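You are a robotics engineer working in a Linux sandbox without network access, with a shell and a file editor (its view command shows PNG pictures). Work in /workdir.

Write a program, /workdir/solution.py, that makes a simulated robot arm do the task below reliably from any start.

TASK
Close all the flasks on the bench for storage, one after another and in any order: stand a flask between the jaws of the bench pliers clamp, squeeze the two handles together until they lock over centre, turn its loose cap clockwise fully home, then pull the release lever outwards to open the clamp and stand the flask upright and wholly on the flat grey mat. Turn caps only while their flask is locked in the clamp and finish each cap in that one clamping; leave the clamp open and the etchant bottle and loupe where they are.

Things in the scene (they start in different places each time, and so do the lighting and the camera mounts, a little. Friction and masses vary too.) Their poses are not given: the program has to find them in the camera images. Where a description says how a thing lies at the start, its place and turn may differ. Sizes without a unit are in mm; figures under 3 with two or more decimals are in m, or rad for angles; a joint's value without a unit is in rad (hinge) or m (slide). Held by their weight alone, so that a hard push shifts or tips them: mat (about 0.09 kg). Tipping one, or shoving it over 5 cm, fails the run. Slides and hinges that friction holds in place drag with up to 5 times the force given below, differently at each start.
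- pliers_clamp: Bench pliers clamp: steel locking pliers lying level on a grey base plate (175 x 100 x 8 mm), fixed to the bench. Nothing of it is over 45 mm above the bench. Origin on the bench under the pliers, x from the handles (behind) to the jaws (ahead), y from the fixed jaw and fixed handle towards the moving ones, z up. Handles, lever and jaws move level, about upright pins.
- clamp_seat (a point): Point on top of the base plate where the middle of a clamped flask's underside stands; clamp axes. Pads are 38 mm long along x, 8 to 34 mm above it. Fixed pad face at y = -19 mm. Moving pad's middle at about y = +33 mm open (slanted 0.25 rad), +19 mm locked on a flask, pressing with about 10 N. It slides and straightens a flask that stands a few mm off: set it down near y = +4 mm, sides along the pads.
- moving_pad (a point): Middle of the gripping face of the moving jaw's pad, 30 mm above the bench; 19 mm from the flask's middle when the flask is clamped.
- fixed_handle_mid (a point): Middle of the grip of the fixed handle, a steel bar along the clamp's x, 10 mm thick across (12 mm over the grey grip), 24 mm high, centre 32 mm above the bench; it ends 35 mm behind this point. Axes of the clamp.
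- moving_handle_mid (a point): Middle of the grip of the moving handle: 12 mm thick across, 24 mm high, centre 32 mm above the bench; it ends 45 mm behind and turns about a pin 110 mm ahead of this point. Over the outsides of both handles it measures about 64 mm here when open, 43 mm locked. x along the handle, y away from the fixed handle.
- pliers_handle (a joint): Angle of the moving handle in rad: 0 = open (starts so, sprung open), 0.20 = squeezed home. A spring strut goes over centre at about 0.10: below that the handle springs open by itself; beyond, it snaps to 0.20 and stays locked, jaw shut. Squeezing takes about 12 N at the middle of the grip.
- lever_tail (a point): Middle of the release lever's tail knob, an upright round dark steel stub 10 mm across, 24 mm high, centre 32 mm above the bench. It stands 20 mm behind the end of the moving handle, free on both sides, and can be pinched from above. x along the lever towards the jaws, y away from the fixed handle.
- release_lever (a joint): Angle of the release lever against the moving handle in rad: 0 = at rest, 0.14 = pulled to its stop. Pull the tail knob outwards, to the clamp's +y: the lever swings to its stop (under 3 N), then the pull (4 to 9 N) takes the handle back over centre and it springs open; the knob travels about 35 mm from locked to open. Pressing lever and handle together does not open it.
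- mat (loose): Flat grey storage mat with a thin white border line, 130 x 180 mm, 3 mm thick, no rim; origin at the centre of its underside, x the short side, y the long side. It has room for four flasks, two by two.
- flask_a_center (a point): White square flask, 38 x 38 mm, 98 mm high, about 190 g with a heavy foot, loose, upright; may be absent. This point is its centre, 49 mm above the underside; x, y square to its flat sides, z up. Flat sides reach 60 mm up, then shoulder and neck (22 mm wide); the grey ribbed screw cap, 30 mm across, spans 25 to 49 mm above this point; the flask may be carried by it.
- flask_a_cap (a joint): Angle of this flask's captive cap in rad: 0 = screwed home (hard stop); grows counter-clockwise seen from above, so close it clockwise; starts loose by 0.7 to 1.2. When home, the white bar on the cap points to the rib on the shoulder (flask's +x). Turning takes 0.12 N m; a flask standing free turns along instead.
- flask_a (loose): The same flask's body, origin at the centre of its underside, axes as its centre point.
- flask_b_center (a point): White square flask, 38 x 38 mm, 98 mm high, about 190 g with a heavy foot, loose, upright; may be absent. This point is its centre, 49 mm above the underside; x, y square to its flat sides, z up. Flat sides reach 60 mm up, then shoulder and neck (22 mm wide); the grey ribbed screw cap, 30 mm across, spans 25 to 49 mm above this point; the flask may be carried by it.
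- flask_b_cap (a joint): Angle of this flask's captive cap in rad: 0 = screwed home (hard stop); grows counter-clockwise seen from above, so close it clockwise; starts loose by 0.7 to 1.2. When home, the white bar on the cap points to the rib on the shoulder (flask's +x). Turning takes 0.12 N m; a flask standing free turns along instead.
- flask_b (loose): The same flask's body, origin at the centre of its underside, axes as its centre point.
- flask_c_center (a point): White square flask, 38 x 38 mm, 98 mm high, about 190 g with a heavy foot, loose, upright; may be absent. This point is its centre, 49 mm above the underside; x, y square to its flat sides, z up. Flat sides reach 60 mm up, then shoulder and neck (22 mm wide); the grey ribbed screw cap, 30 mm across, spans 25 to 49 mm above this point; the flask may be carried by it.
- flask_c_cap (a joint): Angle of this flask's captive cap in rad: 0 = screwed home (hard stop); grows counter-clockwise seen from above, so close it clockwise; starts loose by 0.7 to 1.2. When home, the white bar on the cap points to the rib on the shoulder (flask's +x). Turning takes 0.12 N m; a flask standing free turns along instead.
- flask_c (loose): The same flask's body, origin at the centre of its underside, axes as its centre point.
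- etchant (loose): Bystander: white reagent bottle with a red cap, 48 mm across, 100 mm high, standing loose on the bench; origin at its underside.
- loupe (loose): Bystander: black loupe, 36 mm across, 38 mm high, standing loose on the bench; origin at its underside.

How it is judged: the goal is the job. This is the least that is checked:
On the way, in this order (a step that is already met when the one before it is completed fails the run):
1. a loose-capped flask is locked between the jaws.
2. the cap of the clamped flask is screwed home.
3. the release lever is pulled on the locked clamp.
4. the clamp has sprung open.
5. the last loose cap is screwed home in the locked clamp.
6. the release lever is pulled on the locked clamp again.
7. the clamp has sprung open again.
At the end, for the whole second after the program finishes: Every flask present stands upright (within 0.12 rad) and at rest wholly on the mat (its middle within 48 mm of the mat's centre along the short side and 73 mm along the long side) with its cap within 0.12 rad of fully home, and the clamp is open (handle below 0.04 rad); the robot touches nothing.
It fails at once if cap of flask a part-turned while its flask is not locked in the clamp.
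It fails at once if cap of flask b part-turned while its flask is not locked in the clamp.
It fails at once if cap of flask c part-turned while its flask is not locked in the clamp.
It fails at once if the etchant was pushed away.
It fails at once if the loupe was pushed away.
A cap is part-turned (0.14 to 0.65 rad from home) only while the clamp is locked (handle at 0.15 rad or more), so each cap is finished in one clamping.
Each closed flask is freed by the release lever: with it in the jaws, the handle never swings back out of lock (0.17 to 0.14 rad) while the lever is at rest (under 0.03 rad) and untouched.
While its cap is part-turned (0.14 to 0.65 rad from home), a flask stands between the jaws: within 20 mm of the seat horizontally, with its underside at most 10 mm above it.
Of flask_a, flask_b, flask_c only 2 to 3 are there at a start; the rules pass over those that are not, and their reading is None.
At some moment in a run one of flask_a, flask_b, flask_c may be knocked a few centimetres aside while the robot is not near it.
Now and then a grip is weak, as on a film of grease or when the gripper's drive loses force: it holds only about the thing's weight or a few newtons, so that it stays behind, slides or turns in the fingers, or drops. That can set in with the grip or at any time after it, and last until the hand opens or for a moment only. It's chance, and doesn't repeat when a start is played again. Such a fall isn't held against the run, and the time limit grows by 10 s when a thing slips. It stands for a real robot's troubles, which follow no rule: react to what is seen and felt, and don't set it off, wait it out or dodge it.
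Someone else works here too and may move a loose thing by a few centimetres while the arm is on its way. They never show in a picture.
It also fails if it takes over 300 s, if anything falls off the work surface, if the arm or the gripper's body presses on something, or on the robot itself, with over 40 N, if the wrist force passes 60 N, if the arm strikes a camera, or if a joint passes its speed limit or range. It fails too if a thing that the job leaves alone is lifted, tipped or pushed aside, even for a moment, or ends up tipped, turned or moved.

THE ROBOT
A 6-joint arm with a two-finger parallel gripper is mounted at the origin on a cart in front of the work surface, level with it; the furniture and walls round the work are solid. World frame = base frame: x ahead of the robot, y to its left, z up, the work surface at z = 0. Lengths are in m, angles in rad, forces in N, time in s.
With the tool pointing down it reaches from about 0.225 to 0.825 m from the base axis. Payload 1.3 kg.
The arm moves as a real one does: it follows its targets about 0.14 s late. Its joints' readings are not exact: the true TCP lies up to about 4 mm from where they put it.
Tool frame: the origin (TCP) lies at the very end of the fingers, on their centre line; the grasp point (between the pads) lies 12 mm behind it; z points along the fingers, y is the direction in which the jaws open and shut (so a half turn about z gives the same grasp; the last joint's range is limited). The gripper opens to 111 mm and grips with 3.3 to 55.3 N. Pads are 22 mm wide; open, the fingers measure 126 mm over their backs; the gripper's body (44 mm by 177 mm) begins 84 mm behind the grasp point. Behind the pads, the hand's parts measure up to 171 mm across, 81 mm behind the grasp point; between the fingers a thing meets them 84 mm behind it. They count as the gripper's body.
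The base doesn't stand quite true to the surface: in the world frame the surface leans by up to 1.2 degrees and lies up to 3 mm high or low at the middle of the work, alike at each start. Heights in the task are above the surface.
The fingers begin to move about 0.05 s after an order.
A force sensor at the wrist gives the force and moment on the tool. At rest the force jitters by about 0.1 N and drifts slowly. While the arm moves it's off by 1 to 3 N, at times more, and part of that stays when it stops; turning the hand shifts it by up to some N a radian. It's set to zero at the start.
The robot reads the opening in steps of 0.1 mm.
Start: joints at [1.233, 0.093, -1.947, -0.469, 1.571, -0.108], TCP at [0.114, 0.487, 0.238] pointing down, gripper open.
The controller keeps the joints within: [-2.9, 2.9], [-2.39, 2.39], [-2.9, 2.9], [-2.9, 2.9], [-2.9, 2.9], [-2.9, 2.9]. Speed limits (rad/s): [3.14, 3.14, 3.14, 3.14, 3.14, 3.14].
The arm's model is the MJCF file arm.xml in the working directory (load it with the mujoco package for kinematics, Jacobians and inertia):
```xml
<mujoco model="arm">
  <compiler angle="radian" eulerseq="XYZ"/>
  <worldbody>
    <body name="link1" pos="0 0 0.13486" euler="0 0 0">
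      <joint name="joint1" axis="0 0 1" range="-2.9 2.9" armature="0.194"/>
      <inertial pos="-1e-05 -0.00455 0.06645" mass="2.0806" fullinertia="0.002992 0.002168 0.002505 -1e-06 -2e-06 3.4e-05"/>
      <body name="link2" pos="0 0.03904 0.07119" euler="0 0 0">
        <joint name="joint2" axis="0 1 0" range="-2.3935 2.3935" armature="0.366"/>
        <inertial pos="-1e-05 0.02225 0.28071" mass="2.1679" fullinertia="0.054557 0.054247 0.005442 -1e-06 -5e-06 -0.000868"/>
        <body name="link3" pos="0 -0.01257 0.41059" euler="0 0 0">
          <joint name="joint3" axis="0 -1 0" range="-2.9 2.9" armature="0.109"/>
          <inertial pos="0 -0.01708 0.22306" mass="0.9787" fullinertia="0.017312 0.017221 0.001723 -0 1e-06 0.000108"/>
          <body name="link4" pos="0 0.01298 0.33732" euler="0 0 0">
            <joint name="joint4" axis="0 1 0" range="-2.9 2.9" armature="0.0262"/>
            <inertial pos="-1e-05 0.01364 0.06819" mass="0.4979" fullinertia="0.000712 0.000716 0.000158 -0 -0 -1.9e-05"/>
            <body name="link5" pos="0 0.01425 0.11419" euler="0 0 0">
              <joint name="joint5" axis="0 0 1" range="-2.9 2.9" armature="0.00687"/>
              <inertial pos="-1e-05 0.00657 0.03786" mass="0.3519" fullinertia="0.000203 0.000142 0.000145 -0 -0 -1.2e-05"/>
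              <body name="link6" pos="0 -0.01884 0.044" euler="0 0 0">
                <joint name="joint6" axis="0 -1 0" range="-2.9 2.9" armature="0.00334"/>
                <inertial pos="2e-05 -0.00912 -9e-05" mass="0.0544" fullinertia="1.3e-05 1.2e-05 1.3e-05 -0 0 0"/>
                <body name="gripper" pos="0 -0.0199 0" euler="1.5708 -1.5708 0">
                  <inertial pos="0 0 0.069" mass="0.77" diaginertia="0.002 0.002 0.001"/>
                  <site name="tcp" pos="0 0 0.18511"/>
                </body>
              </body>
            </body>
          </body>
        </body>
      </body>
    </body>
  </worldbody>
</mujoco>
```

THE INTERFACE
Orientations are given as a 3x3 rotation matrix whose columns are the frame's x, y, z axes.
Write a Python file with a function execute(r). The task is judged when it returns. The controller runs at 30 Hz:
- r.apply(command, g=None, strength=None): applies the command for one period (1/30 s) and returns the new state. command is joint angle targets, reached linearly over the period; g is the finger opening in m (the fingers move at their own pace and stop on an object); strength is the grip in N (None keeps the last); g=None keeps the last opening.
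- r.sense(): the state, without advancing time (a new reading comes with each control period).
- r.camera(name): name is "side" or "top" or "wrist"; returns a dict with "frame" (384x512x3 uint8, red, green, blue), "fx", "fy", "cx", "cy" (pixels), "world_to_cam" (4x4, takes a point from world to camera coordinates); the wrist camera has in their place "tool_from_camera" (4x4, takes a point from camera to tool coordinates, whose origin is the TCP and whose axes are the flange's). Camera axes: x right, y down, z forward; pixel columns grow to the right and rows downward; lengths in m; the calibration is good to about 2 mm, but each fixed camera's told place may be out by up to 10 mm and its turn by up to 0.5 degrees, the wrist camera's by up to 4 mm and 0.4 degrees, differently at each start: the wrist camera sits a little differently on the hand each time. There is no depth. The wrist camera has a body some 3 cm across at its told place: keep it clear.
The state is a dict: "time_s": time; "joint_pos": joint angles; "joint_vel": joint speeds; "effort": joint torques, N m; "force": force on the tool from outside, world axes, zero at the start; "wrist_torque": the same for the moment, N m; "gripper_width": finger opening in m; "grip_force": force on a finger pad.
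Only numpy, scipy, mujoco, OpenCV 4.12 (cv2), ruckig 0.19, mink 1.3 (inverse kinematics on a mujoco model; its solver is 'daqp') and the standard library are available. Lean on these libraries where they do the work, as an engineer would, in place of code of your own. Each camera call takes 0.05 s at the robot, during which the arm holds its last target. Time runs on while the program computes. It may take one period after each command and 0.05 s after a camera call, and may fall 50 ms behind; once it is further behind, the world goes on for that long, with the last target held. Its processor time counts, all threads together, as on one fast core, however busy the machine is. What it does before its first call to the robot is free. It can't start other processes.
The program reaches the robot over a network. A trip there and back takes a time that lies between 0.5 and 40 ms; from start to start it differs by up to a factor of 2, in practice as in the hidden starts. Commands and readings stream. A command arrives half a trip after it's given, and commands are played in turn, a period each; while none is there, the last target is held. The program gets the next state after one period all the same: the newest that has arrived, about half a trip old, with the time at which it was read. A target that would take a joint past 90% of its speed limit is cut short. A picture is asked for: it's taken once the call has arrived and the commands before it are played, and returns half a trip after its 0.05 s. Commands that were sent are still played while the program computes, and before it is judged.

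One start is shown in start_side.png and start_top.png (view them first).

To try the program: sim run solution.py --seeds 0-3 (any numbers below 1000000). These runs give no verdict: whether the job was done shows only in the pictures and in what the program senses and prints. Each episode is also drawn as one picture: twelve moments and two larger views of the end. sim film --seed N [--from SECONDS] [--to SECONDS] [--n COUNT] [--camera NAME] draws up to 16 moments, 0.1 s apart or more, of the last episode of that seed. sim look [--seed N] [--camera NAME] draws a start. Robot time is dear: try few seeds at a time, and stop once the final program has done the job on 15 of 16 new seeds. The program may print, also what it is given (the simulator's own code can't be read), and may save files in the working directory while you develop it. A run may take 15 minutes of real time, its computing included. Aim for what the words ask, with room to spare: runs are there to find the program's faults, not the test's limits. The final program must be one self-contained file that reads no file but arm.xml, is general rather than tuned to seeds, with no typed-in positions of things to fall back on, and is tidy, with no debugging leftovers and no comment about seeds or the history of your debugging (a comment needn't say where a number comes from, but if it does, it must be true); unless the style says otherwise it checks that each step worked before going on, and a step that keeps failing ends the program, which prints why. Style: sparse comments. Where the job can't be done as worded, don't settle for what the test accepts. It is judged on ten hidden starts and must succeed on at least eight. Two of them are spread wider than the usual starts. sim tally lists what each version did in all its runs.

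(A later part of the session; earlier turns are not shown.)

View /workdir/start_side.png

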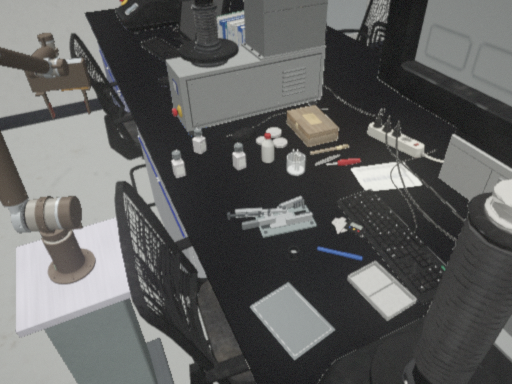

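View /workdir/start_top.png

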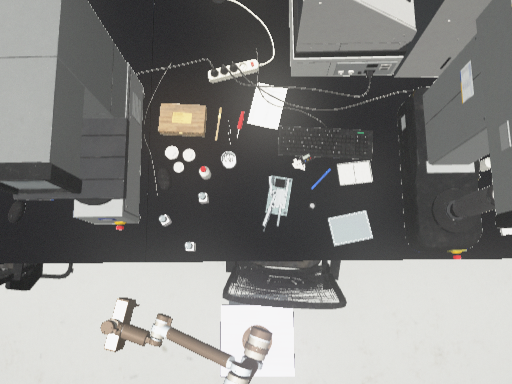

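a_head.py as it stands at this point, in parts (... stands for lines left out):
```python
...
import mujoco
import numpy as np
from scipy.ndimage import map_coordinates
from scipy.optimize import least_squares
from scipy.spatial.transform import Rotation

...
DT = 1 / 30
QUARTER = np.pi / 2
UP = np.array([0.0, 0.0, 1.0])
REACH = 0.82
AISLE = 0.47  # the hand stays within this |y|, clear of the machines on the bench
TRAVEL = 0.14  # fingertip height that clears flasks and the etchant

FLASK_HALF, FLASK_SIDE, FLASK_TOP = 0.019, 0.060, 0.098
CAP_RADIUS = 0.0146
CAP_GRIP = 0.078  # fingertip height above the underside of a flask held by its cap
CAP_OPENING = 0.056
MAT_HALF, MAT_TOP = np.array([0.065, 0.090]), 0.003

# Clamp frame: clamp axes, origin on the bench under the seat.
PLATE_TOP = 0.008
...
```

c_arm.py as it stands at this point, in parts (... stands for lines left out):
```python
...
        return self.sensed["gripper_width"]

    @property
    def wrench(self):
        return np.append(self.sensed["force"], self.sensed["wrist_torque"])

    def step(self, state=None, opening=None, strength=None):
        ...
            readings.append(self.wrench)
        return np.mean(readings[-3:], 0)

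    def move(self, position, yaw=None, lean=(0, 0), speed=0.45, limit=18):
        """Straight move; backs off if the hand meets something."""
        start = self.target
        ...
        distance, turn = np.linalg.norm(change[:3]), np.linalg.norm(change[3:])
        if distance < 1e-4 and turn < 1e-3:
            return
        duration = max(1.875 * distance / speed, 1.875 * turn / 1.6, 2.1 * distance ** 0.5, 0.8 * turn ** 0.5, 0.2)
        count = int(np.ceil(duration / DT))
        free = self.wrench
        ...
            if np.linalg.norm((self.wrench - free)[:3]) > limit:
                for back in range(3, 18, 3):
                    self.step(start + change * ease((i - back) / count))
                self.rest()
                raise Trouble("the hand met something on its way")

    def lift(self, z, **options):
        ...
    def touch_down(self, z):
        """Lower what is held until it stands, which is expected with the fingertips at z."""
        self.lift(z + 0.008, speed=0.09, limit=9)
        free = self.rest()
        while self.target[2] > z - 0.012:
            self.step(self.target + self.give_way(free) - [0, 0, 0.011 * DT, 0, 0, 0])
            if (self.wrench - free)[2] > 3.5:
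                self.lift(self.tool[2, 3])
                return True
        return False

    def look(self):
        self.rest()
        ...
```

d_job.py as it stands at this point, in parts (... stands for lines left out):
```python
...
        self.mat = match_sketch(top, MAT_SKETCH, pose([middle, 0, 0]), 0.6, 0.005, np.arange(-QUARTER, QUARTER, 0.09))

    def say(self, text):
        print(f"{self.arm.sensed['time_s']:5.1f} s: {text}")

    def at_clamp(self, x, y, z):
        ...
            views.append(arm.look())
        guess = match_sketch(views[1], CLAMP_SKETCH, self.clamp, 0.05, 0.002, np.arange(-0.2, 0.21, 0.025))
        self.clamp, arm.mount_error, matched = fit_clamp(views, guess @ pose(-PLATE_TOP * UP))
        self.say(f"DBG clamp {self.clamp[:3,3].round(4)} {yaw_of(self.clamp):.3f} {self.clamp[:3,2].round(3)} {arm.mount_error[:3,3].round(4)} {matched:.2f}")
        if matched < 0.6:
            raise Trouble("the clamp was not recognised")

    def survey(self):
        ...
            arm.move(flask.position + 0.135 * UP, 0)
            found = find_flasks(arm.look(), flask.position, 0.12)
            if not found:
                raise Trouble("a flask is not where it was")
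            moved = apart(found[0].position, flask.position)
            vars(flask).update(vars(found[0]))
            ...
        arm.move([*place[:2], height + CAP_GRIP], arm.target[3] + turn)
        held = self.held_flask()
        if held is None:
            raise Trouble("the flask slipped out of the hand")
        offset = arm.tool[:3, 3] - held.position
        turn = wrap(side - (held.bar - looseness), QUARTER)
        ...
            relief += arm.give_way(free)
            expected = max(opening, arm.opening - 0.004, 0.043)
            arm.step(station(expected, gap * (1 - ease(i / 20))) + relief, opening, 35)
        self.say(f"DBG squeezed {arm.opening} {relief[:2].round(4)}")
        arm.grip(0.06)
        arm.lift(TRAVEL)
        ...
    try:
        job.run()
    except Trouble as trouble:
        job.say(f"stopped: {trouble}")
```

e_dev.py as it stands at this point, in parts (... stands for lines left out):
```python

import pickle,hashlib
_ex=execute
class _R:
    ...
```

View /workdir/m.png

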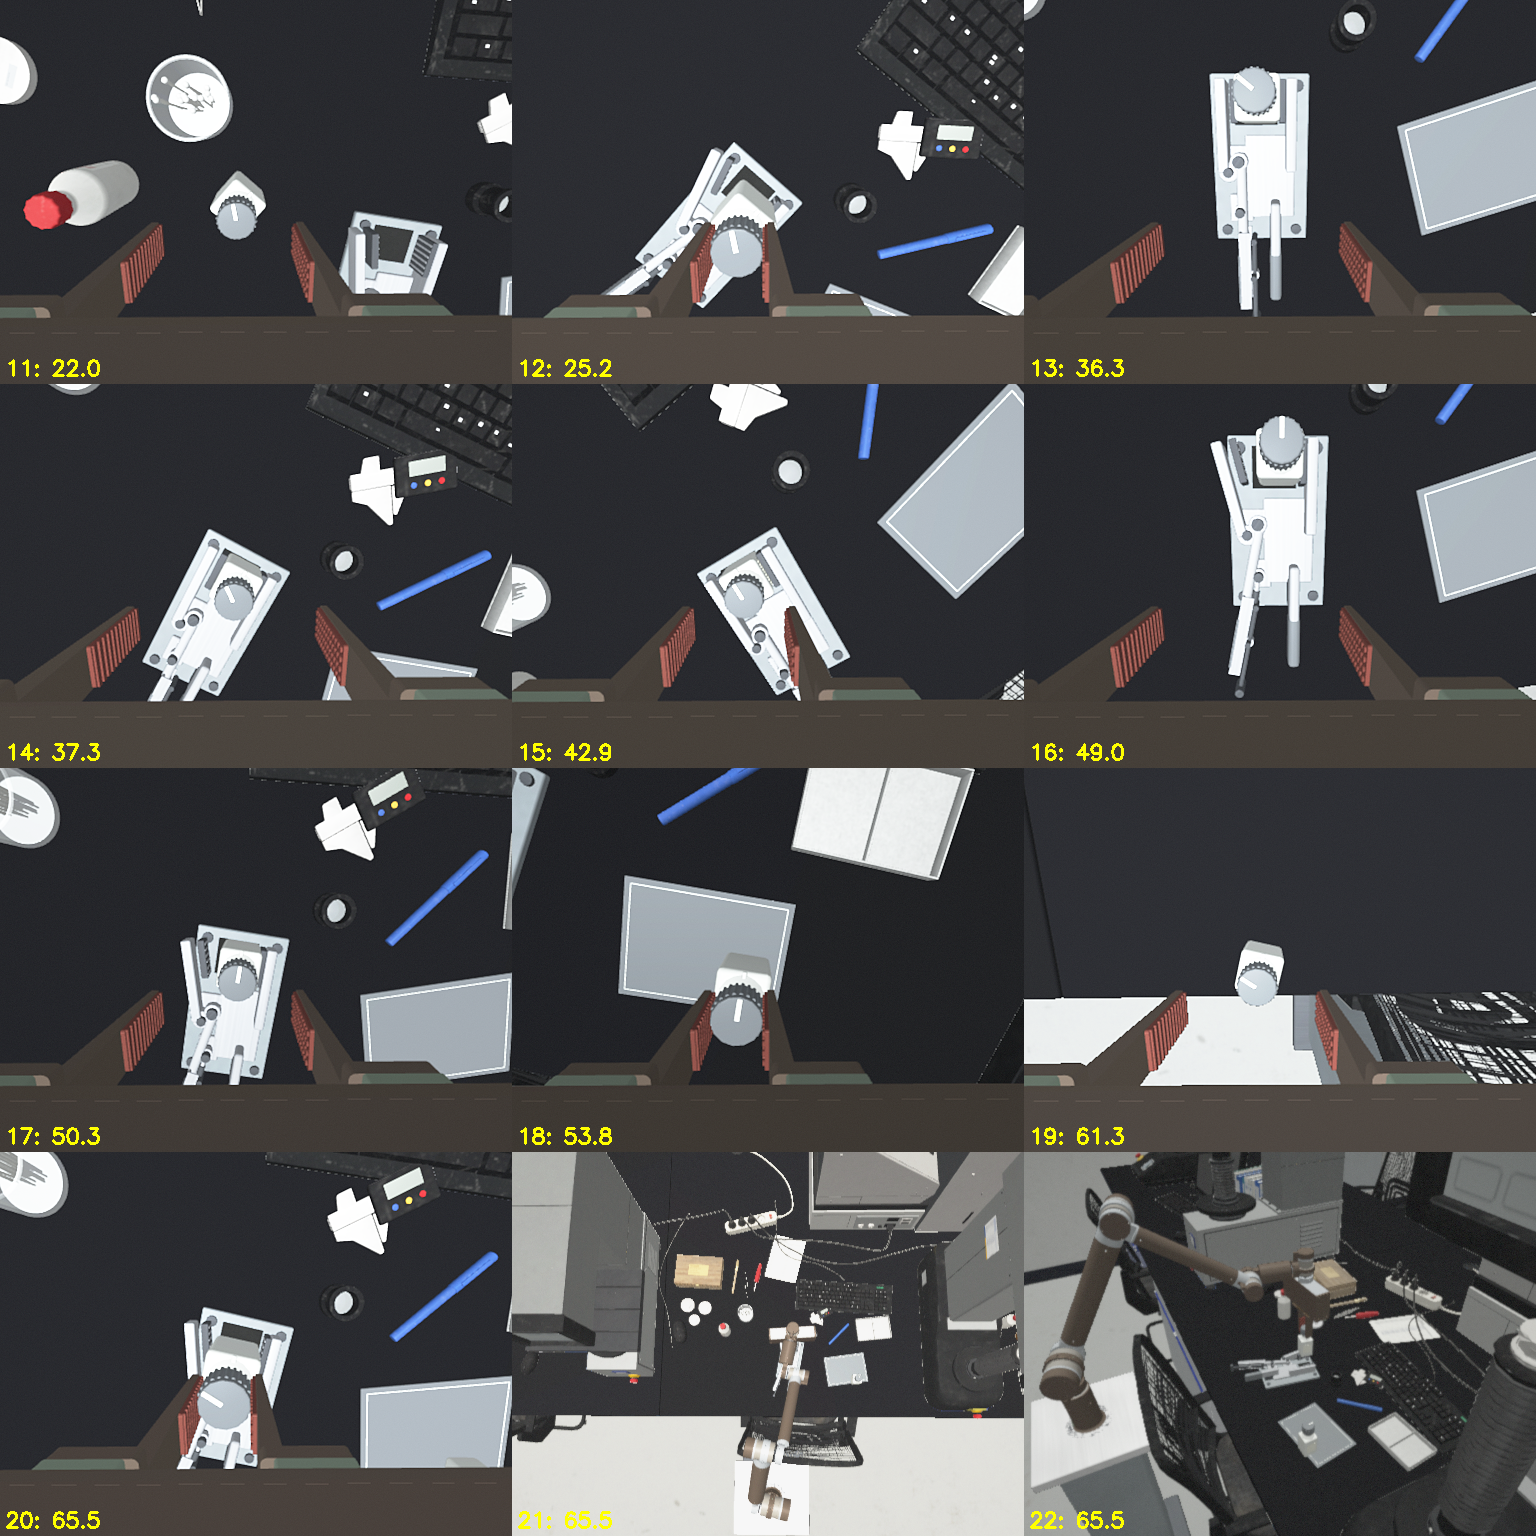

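```bash
cd /workdir; python - <<'E'
def sub(f,*pairs):
    s=open(f).read()
    for a,b in pairs:
        assert a in s,a
        s=s.replace(a,b)
    open(f,'w').write(s)
sub('a_head.py',("0.0146","0.01435"),("import least_squares","import least_squares, linear_sum_assignment"),("REACH = 0.82","REACH = 0.80"),
("TRAVEL = 0.14  # fingertip height that clears flasks and the etchant\n","TRAVEL = 0.14  # fingertip height that clears flasks and the etchant\nCARRY_LOW, CARRY_HIGH = 0.060, 0.118  # a carried flask's underside: over the clamp, over other bottles\n"),
("CAP_OPENING = 0.056\n","CAP_OPENING = 0.056\nCAP_HOME = 0.06\n"))
sub('b_vis.py',("REACH + 0.03","REACH + 0.05"),
('''    seen = view.sees(points).all(1)
    if seen.mean() < 0.75:
        return None
''',''),("np.median(rgb[seen], (0, 1))","np.median(rgb, (0, 1))"),("np.where(seen, rgb[..., 0].min(1) - colour[0], 0)","rgb[..., 0].min(1) - colour[0]"),
("rgb[seen & (np.abs(offset) > 0.6)][..., 0]","rgb[np.abs(offset) > 0.6, :, 0]"),
('''    side: float  # heading of one of the flat sides
    outline_seen: float

    @property
    def looseness(self):
        return cap_angle(self.bar, self.side)
''','''    looseness: float
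    outline_seen: float
    handled: bool = False

    @property
    def side(self):
        return self.bar - self.looseness
'''),
('''            flasks.append(Flask(top[:3, 3] - FLASK_TOP * UP, bar, *fit_body(view, top)))
''','''            side, outline_seen = fit_body(view, top)
            flasks.append(Flask(top[:3, 3] - FLASK_TOP * UP, bar, cap_angle(bar, side), outline_seen))
'''),
('''def fit_clamp(''','''def bright_spots(view, plane):
    """Points covered by small bright things on the dark bench."""
    grid = plane_grid(plane, 0.7, 0.005)
    image = view.sample(view.grey, grid).astype(np.uint8)
    mask = cv2.threshold(image, 0, 1, cv2.THRESH_OTSU)[1]
    _, labels, stats, _ = cv2.connectedComponentsWithStats(cv2.morphologyEx(mask, cv2.MORPH_OPEN, np.ones((3, 3))))
    return grid[(labels > 0) & (stats[labels, cv2.CC_STAT_AREA] * 0.005 ** 2 < 0.08)]


def fit_clamp('''))
sub('c_arm.py',("speed=0.45","speed=0.4"),("1.875 * turn / 1.6, 2.1 * distance ** 0.5, 0.8 * turn ** 0.5, 0.2)","1.875 * turn / 1.5, 3.2 * distance ** 0.5, turn ** 0.5, 0.3)"),
('''    def move(self''','''    def settle(self):
        track = []
        for _ in range(45):
            self.step()
            tool = self.tool
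            track.append(np.append(tool[:3, 3], 0.1 * tool[:3, 0]))
            if len(track) > 6 and np.ptp(track[-5:], axis=0).max() < 3e-4:
                break

    def move(self'''),
("        self.rest()\n        return View","        self.settle()\n        return View"),
('''                self.lift(self.tool[2, 3])
                return True
        return False
''','''                self.lift(self.tool[2, 3])
                break
        self.rest(0.2)
'''),
('''    @property
    def wrench''','''    @property
    def holds_cap(self):
        return 0.024 < self.opening < 0.036

    @property
    def wrench'''))
E
cat > d_job.py <<'E'
# ---------------------------------------------------------------- task

def clearance(points, start, end=None):
    """Least level distance from the points to a place or a straight path."""
    if len(points) == 0:
        return np.inf
    offsets = np.asarray(points)[:, :2] - start[:2]
    along = np.zeros(2) if end is None else (end - start)[:2]
    share = np.clip(offsets @ along / (along @ along + 1e-12), 0, 1)
    return apart(offsets, share[:, None] * along).min()


class Job:
    def __init__(self, robot):
        self.arm = Arm(robot)
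        self.flasks = []
        self.locked = False
        self.spot = None
        top = View(robot.camera("top"))
        bench = pose([0.5, 0, 0])
        self.clamp = match_sketch(top, CLAMP_SKETCH, bench, 0.6, 0.005, np.arange(-np.pi, np.pi, 0.09))
        self.mat = match_sketch(top, MAT_SKETCH, bench, 0.6, 0.005, np.arange(-QUARTER, QUARTER, 0.09))
        self.clutter = bright_spots(top, bench @ pose(0.04 * UP))

    def say(self, text):
        print(f"{self.arm.sensed['time_s']:5.1f} s: {text}")

    def at_clamp(self, x, y, z):
        return transform(self.clamp, [x, y, z])

    def on_bench(self, place, z=0.0):
        return np.array([place[0], place[1], self.clamp[2, 3] + z])

    def in_jaws(self, flask):
        return apart(flask.position, self.clamp[:3, 3]) < 0.025

    def mat_margin(self, flask):
        turn = flask.side - yaw_of(self.mat)
        half = FLASK_HALF * (abs(np.cos(turn)) + abs(np.sin(turn)))
        return np.min(MAT_HALF - half - np.abs(local(self.mat, flask.position)[:2]))

    def stored(self, flask):
        return flask.looseness < CAP_HOME and self.mat_margin(flask) > 0.005

    def others(self, flask):
        return [other.position for other in self.flasks if other is not flask]

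    # Looking

    def locate_clamp(self):
        arm, views, rough = self.arm, [], self.clamp
        for turn, x, z in ((1.5, -0.06, 0.27), (1.5, -0.06, 0.135), (0, -0.1, 0.135),
                           (-1.5, -0.07, 0.135), (-1.5, -0.07, 0.27)):
            arm.move(self.at_clamp(x, -0.02 * turn, z), wrap(yaw_of(rough), QUARTER) + turn)
            views.append(arm.look())
        guess = match_sketch(views[2], CLAMP_SKETCH, rough @ pose(PLATE_TOP * UP), 0.05, 0.002,
                             np.arange(-0.2, 0.21, 0.025))
        self.clamp, arm.mount_error, matched = fit_clamp(views, guess @ pose(-PLATE_TOP * UP))
        self.say(f"DBG clamp {self.clamp[:3,3].round(4)} {yaw_of(self.clamp):.3f} {self.clamp[:3,2].round(3)} {arm.mount_error[:3,3].round(4)} {matched:.2f}")
        if matched < 0.55:
            raise Trouble("the clamp was not recognised")
        top_camera_error = self.clamp[:3, 3] - rough[:3, 3]
        self.mat[:3, 3] += top_camera_error
        self.clutter += top_camera_error

    def flasks_in(self, view):
        eye = view.camera[:3, 3]
        return find_flasks(view, self.on_bench(eye, MAT_TOP), 0.9 * (eye[2] - FLASK_TOP))

    def track(self, flasks, sightings, gate):
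        """Update the flasks from the sightings nearest to them; returns {flask: sighting}."""
        cost = np.array([[min(apart(flask.position, sighting.position), gate) for sighting in sightings]
                         for flask in flasks]).reshape(len(flasks), len(sightings))
        pairs = {flasks[i]: sightings[j] for i, j in zip(*linear_sum_assignment(cost)) if cost[i, j] < gate}
        for flask, sighting in pairs.items():
            flask.position, flask.bar = sighting.position, sighting.bar
        return pairs

    def observe(self, held=None):
        view = self.arm.look()
        return view, self.track([flask for flask in self.flasks if flask is not held], self.flasks_in(view), 0.08)

    def survey(self):
        """Sweep the reachable bench with the wrist camera and bring the list of flasks up to date."""
        arm, sightings = self.arm, []
        arm.step(opening=0.11)
        for x, y in ((0.37, 0), (0.37, -0.28), (0.6, -0.28), (0.63, 0), (0.6, 0.28), (0.37, 0.28), (0.5, 0.14)):
            arm.move([x, y, 0.27], 0, speed=0.5)
            view = arm.look()
            sightings += [(apart(flask.position, view.camera[:3, 3]), flask) for flask in self.flasks_in(view)]
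        distinct = []
        for _, flask in sorted(sightings, key=lambda sighting: sighting[0]):
            on_light_ground = self.in_jaws(flask) or self.mat_margin(flask) > -0.06
            if flask.outline_seen < 0.8: self.say(f"DBG weak {flask}")
            if ((flask.outline_seen > 0.6 or on_light_ground) and apart(flask.position, [0, 0]) < REACH + 0.05
                    and clearance([other.position for other in distinct], flask.position) > 0.03):
                distinct.append(flask)
        pairs = self.track(self.flasks, distinct, 1.0)
        self.flasks = [flask for flask in self.flasks if flask in pairs or flask.handled]
        self.flasks += [flask for flask in distinct if flask not in pairs.values() and flask.outline_seen > 0.6]
        self.say(f"DBG survey {[(f.position.round(3).tolist(), round(float(f.looseness),2), int(sum(apart(s.position,f.position)<.03 for _,s in sightings))) for f in self.flasks]}")
        return [flask for flask in self.flasks if flask.handled and flask not in pairs]

    def drop_known_clutter(self):
        known = np.all(np.abs(local(self.clamp, self.clutter)[:, :2] - [-0.105, 0.005]) < [0.155, 0.075], 1)
        known |= np.all(np.abs(local(self.mat, self.clutter)[:, :2]) < MAT_HALF + 0.025, 1)
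        for flask in self.flasks:
            known |= apart(self.clutter, flask.position) < 0.048
        self.clutter = self.clutter[~known]

    def look_at(self, flask, yaw=None):
        """Bring the open hand over the flask and return a close sighting of it."""
        arm = self.arm
        for _ in range(4):
            arm.move(self.on_bench(flask.position, TRAVEL), self.free_yaw(flask) if yaw is None else yaw)
            sighting = self.observe()[1].get(flask)
            if sighting is None:
                arm.move(self.on_bench(flask.position, 0.19) - 0.04 * heading(arm.target[3]))
                if flask not in self.observe()[1]:
                    break
            elif apart(flask.position, arm.target) < 0.012:
                return sighting
        raise Trouble("a flask is not where it was")

    def look_at_handle(self):
        arm = self.arm
        arm.rise(TRAVEL)
        arm.step(opening=0.11)
        arm.move(self.at_clamp(-0.2, 0.02, TRAVEL), yaw_of(self.clamp))
        angle = handle_angle(arm.look(), self.clamp)
        self.say(f"DBG handle {angle:.3f}")
        self.locked = angle > 0.1
        return angle

    def look_at_mat(self):
        """Refresh the mat's pose; returns the flasks in sight."""
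        arm = self.arm
        arm.rise(TRAVEL)
        arm.step(opening=0.11)
        for height in (0.17, 0.24):
            arm.move(self.mat[:3, 3] + [-0.04, 0, height], 0)
            view, seen = self.observe()
            if self.refit_mat(view):
                self.say(f"DBG mat {self.mat[:3,3].round(4)} {[(round(float(self.mat_margin(f)),4)) for f in seen]}")
                return seen
        raise Trouble("the mat was not recognised")

    def refit_mat(self, view):
        mat = fit_mat(view, self.mat)
        if mat is None: self.say("DBG no mat")
        if mat is not None:
            self.mat = mat
        return mat is not None

    # Carrying

    def free_yaw(self, flask):
        """Heading of the hand that keeps its fingers off the flask's neighbours and its body in the aisle."""
        def cost(yaw):
            hand = pose(flask.position, yaw * UP)
            tips = transform(hand, [[0, -0.03, 0], [0, 0.03, 0]])
            room = min(clearance(self.clutter, *tips), clearance(self.others(flask), *tips) - FLASK_HALF)
            body = transform(hand, [[x, y, 0] for x in (-0.022, 0.022) for y in (-0.09, 0.09)] + [[0.085, -0.02, 0]])
            return 0.002 * abs(yaw) + max(0.028 - room, 0) + 0.5 * max(np.abs(body[:, 1]).max() - AISLE, 0)

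        return min(np.linspace(-QUARTER, QUARTER, 13), key=cost)

    def pick(self, flask):
        arm = self.arm
        arm.rise(TRAVEL - 0.005)
        arm.step(opening=0.08)
        sighting = self.look_at(flask)
        self.say(f"DBG pick {flask.position.round(4)} {flask.looseness:.2f} {sighting.looseness:.2f} {sighting.outline_seen:.2f} yaw {arm.target[3]:.2f}")
        if not flask.handled and sighting.outline_seen > 0.6:
            flask.looseness = sighting.looseness
        self.grip_cap(flask)
        flask.handled = True

    def grip_cap(self, flask):
        arm = self.arm
        arm.step(opening=CAP_OPENING)
        arm.move([*flask.position[:2], arm.target[2]])
        arm.move(flask.position + CAP_GRIP * UP, speed=0.1, limit=8)
        arm.settle()
        arm.grip(0, 55, yielding=True)
        if not arm.holds_cap:
            raise Trouble("the fingers missed the cap")

    def in_hand(self, flask, view):
        """Update the held flask from the picture; returns the offset from its underside to the fingertips."""
        fingertips = view.tool[:3, 3]
        for slid in (0, 0.012) if self.arm.holds_cap else ():
            found = find_flasks(view, fingertips - (CAP_GRIP + slid) * UP, 0.035)
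            if found:
                flask.position, flask.bar = found[0].position, found[0].bar
                return fingertips - flask.position
        raise Trouble("the flask slipped out of the hand")

    def seat(self, flask, view):
        return self.at_clamp(0, 0.004, PLATE_TOP), yaw_of(self.clamp)

    def mat_spot(self, flask, view):
        """A place well inside the mat, apart from the flasks on it; the far end is filled first."""
        def room(spot):
            return clearance(self.others(flask), transform(self.mat, spot))

        def merit(spot):
            place = transform(self.mat, spot)
            near_edge = np.clip(np.abs(spot[:2]) - (MAT_HALF - 0.042), 0, None).sum()
            too_far = max(apart(place, [0, 0]) - REACH + 0.02, 0)
            return min(room(spot), 0.068) - 0.3 * near_edge - 2 * too_far + 0.03 * apart(place, self.clamp[:3, 3])

        if apart(flask.position, self.mat[:3, 3]) < 0.16:
            self.refit_mat(view)
        best = max(([x, y, MAT_TOP] for x in np.linspace(-0.033, 0.033, 13) for y in np.linspace(-0.058, 0.058, 23)),
                   key=merit)
        if self.spot is None or merit(self.spot) < merit(best) - 0.006:
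            self.spot = best
        return transform(self.mat, self.spot), yaw_of(self.mat)

    def carry(self, flask, destination):
        """Bring the held flask to the destination, looking again at each stop, and stand it there."""
        arm = self.arm
        arm.lift(self.clamp[2, 3] + CARRY_LOW + CAP_GRIP, speed=0.1)
        for _ in range(7):
            view, _ = self.observe(held=flask)
            offset = self.in_hand(flask, view)
            place, side = destination(flask, view)
            here, distance = flask.position, apart(flask.position, place)
            turn = wrap(side - flask.side, QUARTER)
            if distance < 0.005 and abs(turn) < 0.1:
                break
            far = distance > 0.17
            stop = place + (here - place) * 0.11 / distance if far else place
            crowded = (clearance(self.others(flask), here, stop) < (0.075 if far else 0.06)
                       or clearance(self.clutter, here, stop) < 0.042)
            height = self.clamp[2, 3] + (CARRY_HIGH if crowded else CARRY_LOW) + offset[2]
            if height > arm.target[2] + 0.003:
                arm.lift(height)
            yaw = arm.target[3] + turn
            arm.move([*(stop + offset)[:2], arm.target[2]], wrap(yaw, QUARTER) if abs(yaw) > 1 else yaw, speed=0.3)
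        else:
            raise Trouble("the flask would not line up with its place")
        arm.move([*(place + offset)[:2], arm.target[2]], arm.target[3] + turn)
        arm.touch_down(place[2] + offset[2])
        self.say(f"DBG placed off {offset.round(4)} turn {turn:.3f} dz {arm.tool[2,3]-place[2]-offset[2]:.4f} from {here[2]:.3f}")
        flask.position = place
        self.let_go()

    def let_go(self):
        self.arm.grip(max(CAP_OPENING, self.arm.opening))
        self.arm.lift(max(self.arm.target[2], self.clamp[2, 3] + TRAVEL), speed=0.12)

    def transfer(self, flask, destination):
        arm = self.arm
        self.pick(flask)
        origin = arm.target
        try:
            self.carry(flask, destination)
        except Trouble:
            if arm.holds_cap:
                if apart(arm.target, origin) > 0.005:
                    arm.rise(CARRY_HIGH + CAP_GRIP)
                    arm.move([*origin[:2], arm.target[2]], origin[3])
                arm.touch_down(origin[2])
                flask.position = origin[:3] - CAP_GRIP * UP
            raise

    # Working the clamp

    def load(self, flask):
        for _ in range(3):
            self.transfer(flask, self.seat)
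            self.look_at(flask, self.arm.target[3])
            x, y, _ = local(self.clamp, flask.position)
            self.say(f"DBG seated {x:.4f} {y:.4f} {_:.4f} {wrap(flask.side - yaw_of(self.clamp), QUARTER):.3f}")
            if abs(x) < 0.007 and abs(y - 0.004) < 0.007 and abs(wrap(flask.side - yaw_of(self.clamp), QUARTER)) < 0.2:
                return
        raise Trouble("the flask does not stand square between the jaws")

    def lower_to_handles(self, place, opening):
        arm = self.arm
        arm.step(opening=opening)
        arm.move(self.on_bench(place, TRAVEL), yaw_of(self.clamp))
        arm.move(place, speed=0.16, limit=12)
        arm.settle()

    def squeeze(self):
        """Close the hand over both handles while one finger stays by the fixed one."""
        arm, wide, gap = self.arm, 0.084, 0.007

        def middle(opening, gap):
            return self.at_clamp(HANDLE_GRIP_X, FIXED_HANDLE_FACE - gap + opening / 2, 0.023)

        self.lower_to_handles(middle(wide, gap), wide)
        free, relief = arm.wrench, np.zeros(6)
        for i in range(70):
            opening = max(wide - 0.0008 * i, 0.036)
            relief += arm.give_way(free)
            place = middle(max(opening, arm.opening - 0.004, 0.043), gap * (1 - ease(i / 20)))
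            arm.step(np.append(place, arm.target[3:]) + relief, opening, 35)
        self.say(f"DBG squeezed {arm.opening} {relief[:2].round(4)}")
        arm.grip(arm.opening + 0.022)

    def pull_lever(self):
        """Draw the knob outwards with the inside of one finger, leaving it room to spring ahead."""
        arm, opening = self.arm, 0.05
        x, y = LOCKED_KNOB + [-0.002, opening / 2 - 0.005]
        self.lower_to_handles(self.at_clamp(x, y - 0.009, 0.024), opening)
        arm.move(self.at_clamp(x, y + 0.039, 0.024), speed=0.06, limit=30)
        arm.rest()
        arm.move(self.at_clamp(x, y + 0.022, 0.024))

    def lock(self):
        for _ in range(3):
            self.squeeze()
            if self.look_at_handle() > 0.16:
                return
            self.say("the clamp did not lock")
        raise Trouble("the clamp will not lock")

    def unlock(self):
        for _ in range(3):
            self.pull_lever()
            if self.look_at_handle() < 0.04:
                return
            self.say("the clamp did not open")
        raise Trouble("the clamp will not open")

    def twist(self, angle):
        """Turn the held cap clockwise until the torque rises at its stop, about `angle` away."""
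        arm = self.arm
        free, start, drag = arm.wrench, arm.target[3], []
        while (turned := start - arm.target[3]) < angle + 0.25:
            arm.step(arm.target + arm.give_way(free) - [0, 0, 0, (0.6 if turned < angle - 0.1 else 0.2) * DT, 0, 0])
            torque = (arm.wrench - free)[5]
            if 0.2 < turned < angle - 0.05:
                drag.append(torque)
            if torque > (max(np.median(drag) + 0.2, 0.45) if drag and turned > angle else 0.85):
                break
        arm.rest(0.2)
        self.say(f"DBG twist {angle:.3f} {turned:.3f} drag {np.median(drag or [0]):.2f} {(arm.wrench - free).round(2)}")
        arm.move(arm.target[:3], arm.target[3] + 0.03)  # unwinds the wrist, not the cap
        arm.rest(0.15)

    def close_cap(self, flask):
        """Screw the clamped flask's cap home; False if the flask is not properly between the jaws."""
        side = yaw_of(self.clamp)
        for attempt in range(5):
            self.look_at(flask, side + 0.5 if attempt == 0 else self.arm.target[3])
            x, y, _ = local(self.clamp, flask.position)
            self.say(f"DBG clamped {x:.4f} {y:.4f} {_:.4f} {cap_angle(flask.bar, side):.3f}")
            untouched = attempt == 0 and flask.looseness > 0.65
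            if untouched and (abs(x) > 0.012 or abs(y) > 0.006 or abs(wrap(flask.side - side, QUARTER)) > 0.25):
                return False
            flask.looseness = cap_angle(flask.bar, side)
            if flask.looseness < CAP_HOME:
                return True
            self.arm.move(self.arm.target[:3], side + 0.5)
            self.grip_cap(flask)
            self.twist(flask.looseness)
            self.let_go()
        raise Trouble("the cap will not go home")

    # The whole job

    def advance(self):
        """Deal with the next flask; True once all are seen closed on the mat."""
        waiting = [flask for flask in self.flasks if not self.stored(flask)]
        if not waiting:
            seen = self.look_at_mat()
            for flask in self.flasks:
                if flask not in seen:
                    self.look_at(flask)
            return all(map(self.stored, self.flasks))
        flask = min(waiting, key=lambda flask: apart(flask.position, self.clamp[:3, 3]))
        if self.locked and not self.in_jaws(flask):
            self.unlock()
        if flask.looseness >= CAP_HOME:
            if not self.locked:
                self.load(flask)
                self.lock()
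            if not self.close_cap(flask):
                self.unlock()
                raise Trouble("the flask was askew in the clamp")
        if self.locked:
            self.unlock()
        self.spot = None
        self.transfer(flask, self.mat_spot)
        self.look_at(flask, self.arm.target[3])
        return False

    def recover(self):
        self.let_go()
        if self.survey() and self.survey():
            raise Trouble("a flask is no longer standing on the bench")
        self.look_at_handle()

    def run(self):
        self.locate_clamp()
        self.look_at_mat()
        self.survey()
        if len(self.flasks) < 2:
            self.survey()
        if not self.flasks:
            raise Trouble("no flask was found")
        self.drop_known_clutter()
        setbacks = 0
        for _ in range(20):
            try:
                if self.advance():
                    return self.say(f"done: {len(self.flasks)} flasks closed and on the mat, clamp open")
            except Trouble as trouble:
                setbacks += 1
                if setbacks > 6:
                    raise
                self.say(f"{trouble}; looking again")
                self.recover()
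        raise Trouble("the flasks do not stay on the mat")


def execute(r):
    job = Job(r)
    try:
        job.run()
    except Trouble as trouble:
        job.say(f"stopped: {trouble}")
E
sed -i 's/^import pickle,hashlib/import pickle;np.set_printoptions(suppress=True)/' e_dev.py; sh mk.sh; time sim run dev.py --seeds 1-4
```

```text
seed 1: ran (230.64 s, 0.29 s of it while the program computed)
  peaks (forces smoothed over 0.04 s; joint_speed as a share of its limit): {'wrist_N': 6.94, 'joint_speed': 0.65}; upsets: ['flask_c knocked at 44.2 s']
  printed:
     12.6 s: DBG clamp [ 0.6791 -0.0304 -0.003 ] -0.007 [ 0.003 -0.003  1.   ] [ 0.0011 -0.0022 -0.0003] 0.96
     15.5 s: DBG mat [ 0.4405 -0.3818 -0.0004] []
     31.7 s: DBG survey [([0.629, 0.282, -0.001], 0.75, 2), ([0.536, 0.228, -0.002], 1.17, 4)]
     33.4 s: DBG pick [0.5352 0.2266 0.0016] 1.17 1.21 1.00 yaw 0.00
     44.4 s: DBG placed off [-0.0003  0.0001  0.0777] turn -0.003 dz 0.0006 from 0.057
     46.4 s: DBG seated 0.0001 0.0035 0.0066 -0.018
     52.0 s: DBG squeezed 0.041509 [-0.0001 -0.    ]
     54.9 s: DBG handle 0.197
     56.9 s: DBG clamped 0.0007 -0.0022 0.0067 1.211
     62.0 s: DBG twist 1.211 1.273 drag 0.43 [-1.26  1.08  4.97 -0.    0.34  0.76]
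     64.4 s: DBG clamped 0.0010 -0.0015 0.0061 0.010
     72.3 s: DBG handle -0.008
     74.7 s: DBG pick [ 0.6802 -0.0326  0.0024] 0.01 0.03 0.97 yaw 0.00
     85.8 s: DBG placed off [-0.0008 -0.      0.0753] turn 0.006 dz -0.0005 from 0.060
     94.9 s: a flask is not where it was; looking again
    111.6 s: DBG weak Flask(position=array([ 0.41888574, -0.43001707, -0.00026735]), bar=np.float64(6.206302445912172), looseness=np.float64(-0.054074061452778655), outline_seen=np.float64(0.6129032258064516), handled=False)
    111.6 s: DBG survey [([0.6, 0.324, 0.002], 0.75, 2), ([0.419, -0.43, -0.0], 0.01, 1)]
    113.5 s: DBG handle -0.008
    117.2 s: a flask is not where it was; looking again
    133.9 s: DBG weak Flask(position=array([ 0.41889839, -0.4300505 , -0.00030102]), bar=np.float64(6.206314308785924), looseness=np.float64(-0.05111452211158235), outline_seen=np.float64(0.6129032258064516), handled=False)
    133.9 s: DBG survey [([0.6, 0.324, 0.002], 0.75, 2), ([0.419, -0.43, -0.0], 0.01, 1)]
    135.9 s: DBG handle -0.008
    139.6 s: a flask is not where it was; looking again
    156.3 s: DBG weak Flask(position=array([ 0.41888423, -0.43007668, -0.00041261]), bar=np.float64(6.204854076286413), looseness=np.float64(-0.05516314792282434), outline_seen=np.float64(0.6129032258064516), handled=False)
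    156.3 s: DBG survey [([0.6, 0.324, 0.002], 0.75, 2), ([0.419, -0.43, -0.0], 0.01, 1)]
    158.2 s: DBG handle -0.008
    161.9 s: a flask is not where it was; looking again
    178.6 s: DBG weak Flask(position=array([ 0.41888333, -0.4300721 , -0.00039145]), bar=np.float64(6.206389332688712), looseness=np.float64(-0.052046194190532635), outline_seen=np.float64(0.6129032258064516), handled=False)
    178.6 s: DBG survey [([0.6, 0.324, 0.002], 0.75, 2), ([0.419, -0.43, -0.0], 0.01, 1)]
    180.6 s: DBG handle -0.008
    184.3 s: a flask is not where it was; looking again
    201.0 s: DBG weak Flask(position=array([ 0.41888829, -0.43007643, -0.00036741]), bar=np.float64(6.2067784356471325), looseness=np.float64(-0.052274466946806986), outline_seen=np.float64(0.6129032258064516), handled=False)
    201.0 s: DBG survey [([0.6, 0.324, 0.002], 0.75, 2), ([0.419, -0.43, -0.0], 0.01, 1)]
    202.9 s: DBG handle -0.008
    206.6 s: a flask is not where it was; looking again
    223.3 s: DBG weak Flask(position=array([ 0.41890817, -0.4300555 , -0.0003009 ]), bar=np.float64(6.206787766719178), looseness=np.float64(-0.052452997391619516), outline_seen=np.float64(0.6129032258064516), handled=False)
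    223.3 s: DBG survey [([0.6, 0.324, 0.002], 0.75, 2), ([0.419, -0.43, -0.0], 0.01, 1)]
    225.3 s: DBG handle -0.008
    229.0 s: stopped: a flask is not where it was
    rec 51352
seed 2: ran (268.77 s, 0.4 s of it while the program computed)
  peaks (forces smoothed over 0.04 s; joint_speed as a share of its limit): {'wrist_N': 13.62, 'joint_speed': 0.62}; upsets: ['flask_a was moved 19 mm at 32.6 s', 'flask_c knocked at 58.8 s']
  printed:
     12.8 s: DBG clamp [ 0.6772 -0.0268 -0.004 ] -0.150 [ 0.002 -0.002  1.   ] [-0.0019 -0.0034 -0.0004] 0.96
     15.7 s: DBG mat [ 0.5404 -0.2298 -0.0023] []
     31.5 s: DBG survey [([0.488, 0.228, 0.001], 1.14, 2), ([0.646, 0.185, 0.0], 1.06, 1), ([0.542, 0.298, -0.002], 1.02, 2)]
     35.4 s: DBG pick [ 0.6633  0.1742 -0.0006] 1.06 1.09 1.00 yaw 0.00
     46.5 s: DBG placed off [ 0.0007 -0.0005  0.0799] turn -0.000 dz 0.0001 from 0.054
     48.5 s: DBG seated 0.0011 0.0031 0.0071 -0.033
     54.0 s: DBG squeezed 0.041509 [-0.001 -0.   ]
     57.0 s: DBG handle 0.200
     58.9 s: DBG clamped 0.0016 -0.0007 0.0071 1.094
     63.9 s: DBG twist 1.094 1.167 drag 0.39 [-1.54 -0.75  3.91 -0.31  0.61  0.74]
     68.5 s: a flask is not where it was; looking again
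     84.6 s: DBG weak Flask(position=array([ 0.68087779, -0.02394924, -0.00020979]), bar=np.float64(0.00327222861535878), looseness=np.float64(0.1588022670405002), outline_seen=np.float64(0.7272727272727273), handled=False)
     84.6 s: DBG survey [([0.488, 0.228, 0.0], 1.14, 2), ([0.68, -0.027, -0.004], 1.09, 4), ([0.521, 0.323, -0.001], 1.02, 2)]
     87.2 s: DBG handle 0.197
     89.2 s: DBG clamped 0.0015 -0.0009 0.0065 -0.065
     97.8 s: DBG handle -0.003
     97.8 s: the flask was askew in the clamp; looking again
    113.7 s: DBG weak Flask(position=array([ 0.68209887, -0.02323105, -0.00158574]), bar=np.float64(-0.0038555632369134153), looseness=np.float64(0.15298099511497826), outline_seen=np.float64(0.7272727272727273), handled=False)
    113.7 s: DBG survey [([0.488, 0.228, 0.0], 1.14, 2), ([0.682, -0.027, -0.003], 1.09, 3), ([0.521, 0.323, -0.002], 1.02, 2)]
    116.3 s: DBG handle -0.003
    118.3 s: DBG pick [ 0.68   -0.0282  0.003 ] 1.09 -0.04 0.57 yaw 0.00
    130.4 s: the hand met something on its way; looking again
    147.8 s: DBG weak Flask(position=array([ 0.68345036, -0.02373108, -0.00068696]), bar=np.float64(-0.03151890281414437), looseness=np.float64(0.11324355022580795), outline_seen=np.float64(0.6363636363636364), handled=False)
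    147.8 s: DBG survey [([0.488, 0.228, 0.001], 1.14, 2), ([0.681, -0.027, -0.004], 1.09, 3), ([0.521, 0.323, -0.001], 1.02, 2)]
    150.4 s: DBG handle -0.003
    152.4 s: DBG pick [ 0.6814 -0.0279  0.0034] 1.09 -0.05 0.57 yaw 0.00
    164.6 s: the hand met something on its way; looking again
    182.0 s: DBG weak Flask(position=array([ 0.68318235, -0.02623237, -0.00029499]), bar=np.float64(6.061077969975068), looseness=np.float64(-0.061590128665049815), outline_seen=np.float64(0.6571428571428571), handled=False)
    182.0 s: DBG weak Flask(position=array([ 0.68511908, -0.02293575, -0.0010824 ]), bar=np.float64(-0.011766469315399234), looseness=np.float64(0.12251377992482898), outline_seen=np.float64(0.6285714285714286), handled=False)
    182.0 s: DBG survey [([0.488, 0.228, 0.0], 1.14, 2), ([0.683, -0.026, -0.0], 1.09, 3), ([0.521, 0.323, -0.001], 1.02, 2)]
    184.5 s: DBG handle -0.003
    186.6 s: DBG pick [ 0.6831 -0.0274  0.0033] 1.09 0.77 0.28 yaw 0.00
    198.7 s: the hand met something on its way; looking again
    216.2 s: DBG weak Flask(position=array([ 0.68682081, -0.02261972, -0.00097225]), bar=np.float64(6.230903324743909), looseness=np.float64(0.06972710578974367), outline_seen=np.float64(0.6944444444444444), handled=False)
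    216.2 s: DBG survey [([0.488, 0.228, 0.0], 1.14, 2), ([0.686, -0.026, -0.002], 1.09, 3), ([0.521, 0.323, -0.001], 1.02, 2)]
    218.7 s: DBG handle -0.003
    220.8 s: DBG pick [ 0.6847 -0.027   0.0031] 1.09 0.93 0.24 yaw 0.00
    232.9 s: the hand met something on its way; looking again
    250.3 s: DBG weak Flask(position=array([ 0.68600628, -0.02577543,  0.00091453]), bar=np.float64(6.008609081038746), looseness=np.float64(-0.13430173643318338), outline_seen=np.float64(0.5625), handled=False)
    250.3 s: DBG survey [([0.488, 0.228, 0.0], 1.14, 2), ([0.687, -0.026, -0.003], 1.09, 3), ([0.521, 0.323, -0.001], 1.02, 2)]
    252.9 s: DBG handle -0.003
    254.9 s: DBG pick [ 0.6867 -0.0266  0.0042] 1.09 0.88 0.21 yaw 0.00
    267.1 s: stopped: the hand met something on its way
    rec 51352
seed 3: ran (165.97 s, 0.12 s of it while the program computed)
  peaks (forces smoothed over 0.04 s; joint_speed as a share of its limit): {'wrist_N': 1.82, 'joint_speed': 0.64}; upsets: ['flask_a was moved 25 mm at 2.0 s', 'flask_c knocked at 36.8 s']
  printed:
     13.3 s: DBG clamp [ 0.6907 -0.071  -0.002 ] 0.044 [ 0.003 -0.002  1.   ] [-0.0018 -0.0009 -0.0002] 0.93
     16.2 s: DBG mat [ 0.4558 -0.25    0.0021] []
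     32.2 s: DBG survey [([0.527, 0.142, 0.0], 1.0, 2), ([0.485, 0.275, 0.005], 0.92, 1), ([0.582, 0.337, 0.005], 0.94, 1)]
     35.3 s: a flask is not where it was; looking again
     51.5 s: DBG survey [([0.511, 0.193, 0.005], 1.0, 1), ([0.485, 0.275, 0.005], 0.92, 1), ([0.582, 0.338, 0.005], 0.94, 1)]
     53.7 s: DBG handle -0.003
     57.2 s: a flask is not where it was; looking again
     73.0 s: DBG survey [([0.511, 0.193, 0.005], 1.0, 1), ([0.485, 0.275, 0.005], 0.92, 1), ([0.582, 0.338, 0.005], 0.94, 1)]
     75.1 s: DBG handle -0.003
     78.6 s: a flask is not where it was; looking again
     94.5 s: DBG survey [([0.511, 0.193, 0.005], 1.0, 1), ([0.485, 0.275, 0.005], 0.92, 1), ([0.582, 0.338, 0.005], 0.94, 1)]
     96.6 s: DBG handle -0.003
    100.1 s: a flask is not where it was; looking again
    115.9 s: DBG survey [([0.511, 0.193, 0.005], 1.0, 1), ([0.485, 0.275, 0.005], 0.92, 1), ([0.582, 0.338, 0.005], 0.94, 1)]
    118.0 s: DBG handle -0.003
    121.5 s: a flask is not where it was; looking again
    137.3 s: DBG survey [([0.511, 0.193, 0.005], 1.0, 1), ([0.485, 0.275, 0.005], 0.92, 1), ([0.582, 0.337, 0.005], 0.94, 1)]
    139.5 s: DBG handle -0.003
    142.9 s: a flask is not where it was; looking again
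    158.8 s: DBG survey [([0.511, 0.193, 0.005], 1.0, 1), ([0.485, 0.275, 0.005], 0.92, 1), ([0.582, 0.337, 0.005], 0.94, 1)]
    160.9 s: DBG handle -0.003
    164.4 s: stopped: a flask is not where it was
    rec 51352
seed 4: stopped at 300.01 s: out of time (300.01 s, 0.12 s of it while the program computed)
  peaks (forces smoothed over 0.04 s; joint_speed as a share of its limit): {'wrist_N': 11.32, 'joint_speed': 0.61}
  printed:
     12.5 s: DBG clamp [ 0.7089  0.0456 -0.0055] -0.140 [ 0.003 -0.002  1.   ] [-0.0014  0.0004 -0.0002] 0.96
     15.7 s: DBG mat [ 0.5767 -0.4253 -0.0062] []
     32.1 s: DBG survey [([0.437, 0.195, -0.003], 0.94, 3), ([0.524, 0.258, -0.004], 1.13, 3), ([0.665, 0.156, -0.005], 0.72, 3)]
     34.0 s: DBG pick [ 0.6644  0.1531 -0.0057] 0.72 0.79 1.00 yaw 0.00
     43.0 s: DBG placed off [-0.0013  0.0003  0.0744] turn 0.017 dz 0.0019 from 0.058
     45.0 s: DBG seated -0.0018 0.0041 -0.0024 0.037
     50.6 s: DBG squeezed 0.041509 [-0.0003  0.    ]
     54.0 s: DBG handle 0.195
     56.0 s: DBG clamped -0.0015 -0.0030 -0.0030 0.811
     60.5 s: DBG twist 0.811 0.853 drag 0.45 [-0.25  2.36  2.    0.23  0.17  0.79]
     63.0 s: DBG clamped -0.0014 -0.0009 -0.0009 0.023
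     71.5 s: DBG handle -0.008
     73.6 s: DBG pick [ 0.7079  0.044  -0.0081] 0.02 0.00 1.00 yaw 0.00
     85.6 s: DBG placed off [-0.002   0.0001  0.0686] turn 0.003 dz -0.0009 from 0.064
     96.0 s: a flask is not where it was; looking again
    112.4 s: DBG weak Flask(position=array([ 0.55071703, -0.46677413, -0.00197435]), bar=np.float64(6.059968582548788), looseness=np.float64(0.2696233165391037), outline_seen=np.float64(0.17647058823529413), handled=False)
    112.4 s: DBG weak Flask(position=array([ 0.5503083 , -0.46855877, -0.00391535]), bar=np.float64(6.0732725410614785), looseness=np.float64(0.6640477263695088), outline_seen=np.float64(0.11764705882352941), handled=False)
    112.4 s: DBG survey [([0.437, 0.195, -0.003], 0.94, 3), ([0.524, 0.258, -0.004], 1.13, 3), ([0.551, -0.467, -0.002], 0.02, 2)]
    114.2 s: DBG handle -0.008
    116.0 s: DBG pick [ 0.5227  0.2556 -0.0022] 1.13 1.21 1.00 yaw 0.00
    128.2 s: DBG placed off [ 0.0011 -0.0006  0.0818] turn -0.056 dz -0.0054 from 0.051
    130.2 s: DBG seated 0.0010 0.0047 -0.0019 -0.026
    135.7 s: DBG squeezed 0.041509 [-0.0002 -0.    ]
    139.2 s: DBG handle 0.195
    141.1 s: DBG clamped 0.0021 -0.0030 -0.0028 1.255
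    146.3 s: DBG twist 1.255 1.293 drag 0.55 [0.26 2.99 2.58 0.53 0.19 0.89]
    150.8 s: a flask is not where it was; looking again
    167.2 s: DBG weak Flask(position=array([ 0.55050376, -0.46687386, -0.00236444]), bar=np.float64(6.047633151306983), looseness=np.float64(0.36817153575970724), outline_seen=np.float64(0.17142857142857143), handled=False)
    167.2 s: DBG weak Flask(position=array([ 0.55038522, -0.46848798, -0.00405205]), bar=np.float64(6.060924385451524), looseness=np.float64(0.6259257859610614), outline_seen=np.float64(0.0625), handled=False)
    167.2 s: DBG weak Flask(position=array([ 0.71318591,  0.04506558, -0.00024908]), bar=np.float64(6.033385775494687), looseness=np.float64(-0.09450294365798212), outline_seen=np.float64(0.5806451612903226), handled=False)
    167.2 s: DBG survey [([0.437, 0.195, -0.003], 0.94, 3), ([0.713, 0.045, -0.0], 1.25, 1), ([0.551, -0.467, -0.002], 0.02, 2)]
    169.0 s: DBG handle 0.195
    171.0 s: DBG clamped 0.0010 -0.0029 -0.0014 -0.037
    179.5 s: DBG handle -0.008
    179.5 s: the flask was askew in the clamp; looking again
    195.6 s: DBG weak Flask(position=array([0.71617079, 0.04466767, 0.00038491]), bar=np.float64(6.120277275610365), looseness=np.float64(-0.013921262680185731), outline_seen=np.float64(0.7419354838709677), handled=False)
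    195.6 s: DBG weak Flask(position=array([ 0.55048578, -0.46692973, -0.00248221]), bar=np.float64(6.048037797041612), looseness=np.float64(0.24171691770845455), outline_seen=np.float64(0.24242424242424243), handled=False)
    195.6 s: DBG weak Flask(position=array([ 0.55031986, -0.46857064, -0.00388796]), bar=np.float64(6.066726214836526), looseness=np.float64(0.6709882509911458), outline_seen=np.float64(0.09090909090909091), handled=False)
    195.6 s: DBG survey [([0.437, 0.195, -0.003], 0.94, 3), ([0.716, 0.045, 0.0], 1.25, 2), ([0.55, -0.467, -0.002], 0.02, 2)]
    197.4 s: DBG handle -0.008
    199.5 s: DBG pick [ 0.7118  0.0432 -0.0081] 1.25 0.01 0.57 yaw 0.00
    209.9 s: DBG placed off [-0.0016 -0.      0.0713] turn 0.009 dz -0.0038 from 0.061
    212.0 s: DBG seated 0.0010 0.0050 -0.0012 0.016
    217.6 s: DBG squeezed 0.041406 [-0.0001  0.0002]
    221.1 s: DBG handle 0.195
    223.0 s: DBG clamped 0.0027 -0.0030 -0.0030 -0.044
    231.5 s: DBG handle -0.008
    231.5 s: the flask was askew in the clamp; looking again
    247.6 s: DBG weak Flask(position=array([ 0.55055928, -0.4668294 , -0.00226862]), bar=np.float64(6.047517382473873), looseness=np.float64(0.24160659530945522), outline_seen=np.float64(0.24242424242424243), handled=False)
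    247.6 s: DBG weak Flask(position=array([ 0.55031248, -0.46855396, -0.00386472]), bar=np.float64(6.067723084263164), looseness=np.float64(0.6706054985604004), outline_seen=np.float64(0.09090909090909091), handled=False)
    247.6 s: DBG survey [([0.437, 0.195, -0.003], 0.94, 3), ([0.714, 0.046, -0.002], 1.25, 2), ([0.551, -0.467, -0.002], 0.02, 2)]
    249.4 s: DBG handle -0.008
    251.5 s: DBG pick [ 0.7112  0.0433 -0.0083] 1.25 -0.01 0.57 yaw 0.00
    264.4 s: the hand met something on its way; looking again
    282.1 s: DBG weak Flask(position=array([ 0.71530269,  0.04627535, -0.003022  ]), bar=np.float64(6.145204529377645), looseness=np.float64(0.005831569309721896), outline_seen=np.float64(0.6129032258064516), handled=False)
    282.1 s: DBG weak Flask(position=array([ 0.55052346, -0.46685745, -0.00230895]), bar=np.float64(6.047580046159315), looseness=np.float64(0.24633188672225098), outline_seen=np.float64(0.24242424242424243), handled=False)
    282.1 s: DBG weak Flask(position=array([ 0.55043415, -0.46854335, -0.0041576 ]), bar=np.float64(6.059731046585568), looseness=np.float64(0.6359799781114968), outline_seen=np.float64(0.0625), handled=False)
    282.1 s: DBG weak Flask(position=array([ 0.71556678,  0.04548816, -0.00101009]), bar=np.float64(6.041997242285025), looseness=np.float64(-0.11387586219985107), outline_seen=np.float64(0.7741935483870968), handled=False)
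    282.1 s: DBG survey [([0.437, 0.195, -0.003], 0.94, 3), ([0.715, 0.046, -0.003], 1.25, 2), ([0.551, -0.467, -0.002], 0.02, 2)]
    283.9 s: DBG handle -0.008
    285.9 s: DBG pick [ 0.712  0.044 -0.008] 1.25 0.01 0.57 yaw 0.00
    296.2 s: DBG placed off [-0.0006 -0.0003  0.0736] turn -0.012 dz -0.0061 from 0.059
    298.3 s: DBG seated 0.0024 0.0049 -0.0004 -0.014
seed 1 drawn, picture: /workdir/pics/film_7_1.png
seed 2 drawn, picture: /workdir/pics/film_7_2.png
seed 3 drawn, picture: /workdir/pics/film_7_3.png
seed 4 drawn, picture: /workdir/pics/film_7_4.png
4 run

real	11m11.833s
user	0m0.056s
sys	0m0.021s
```

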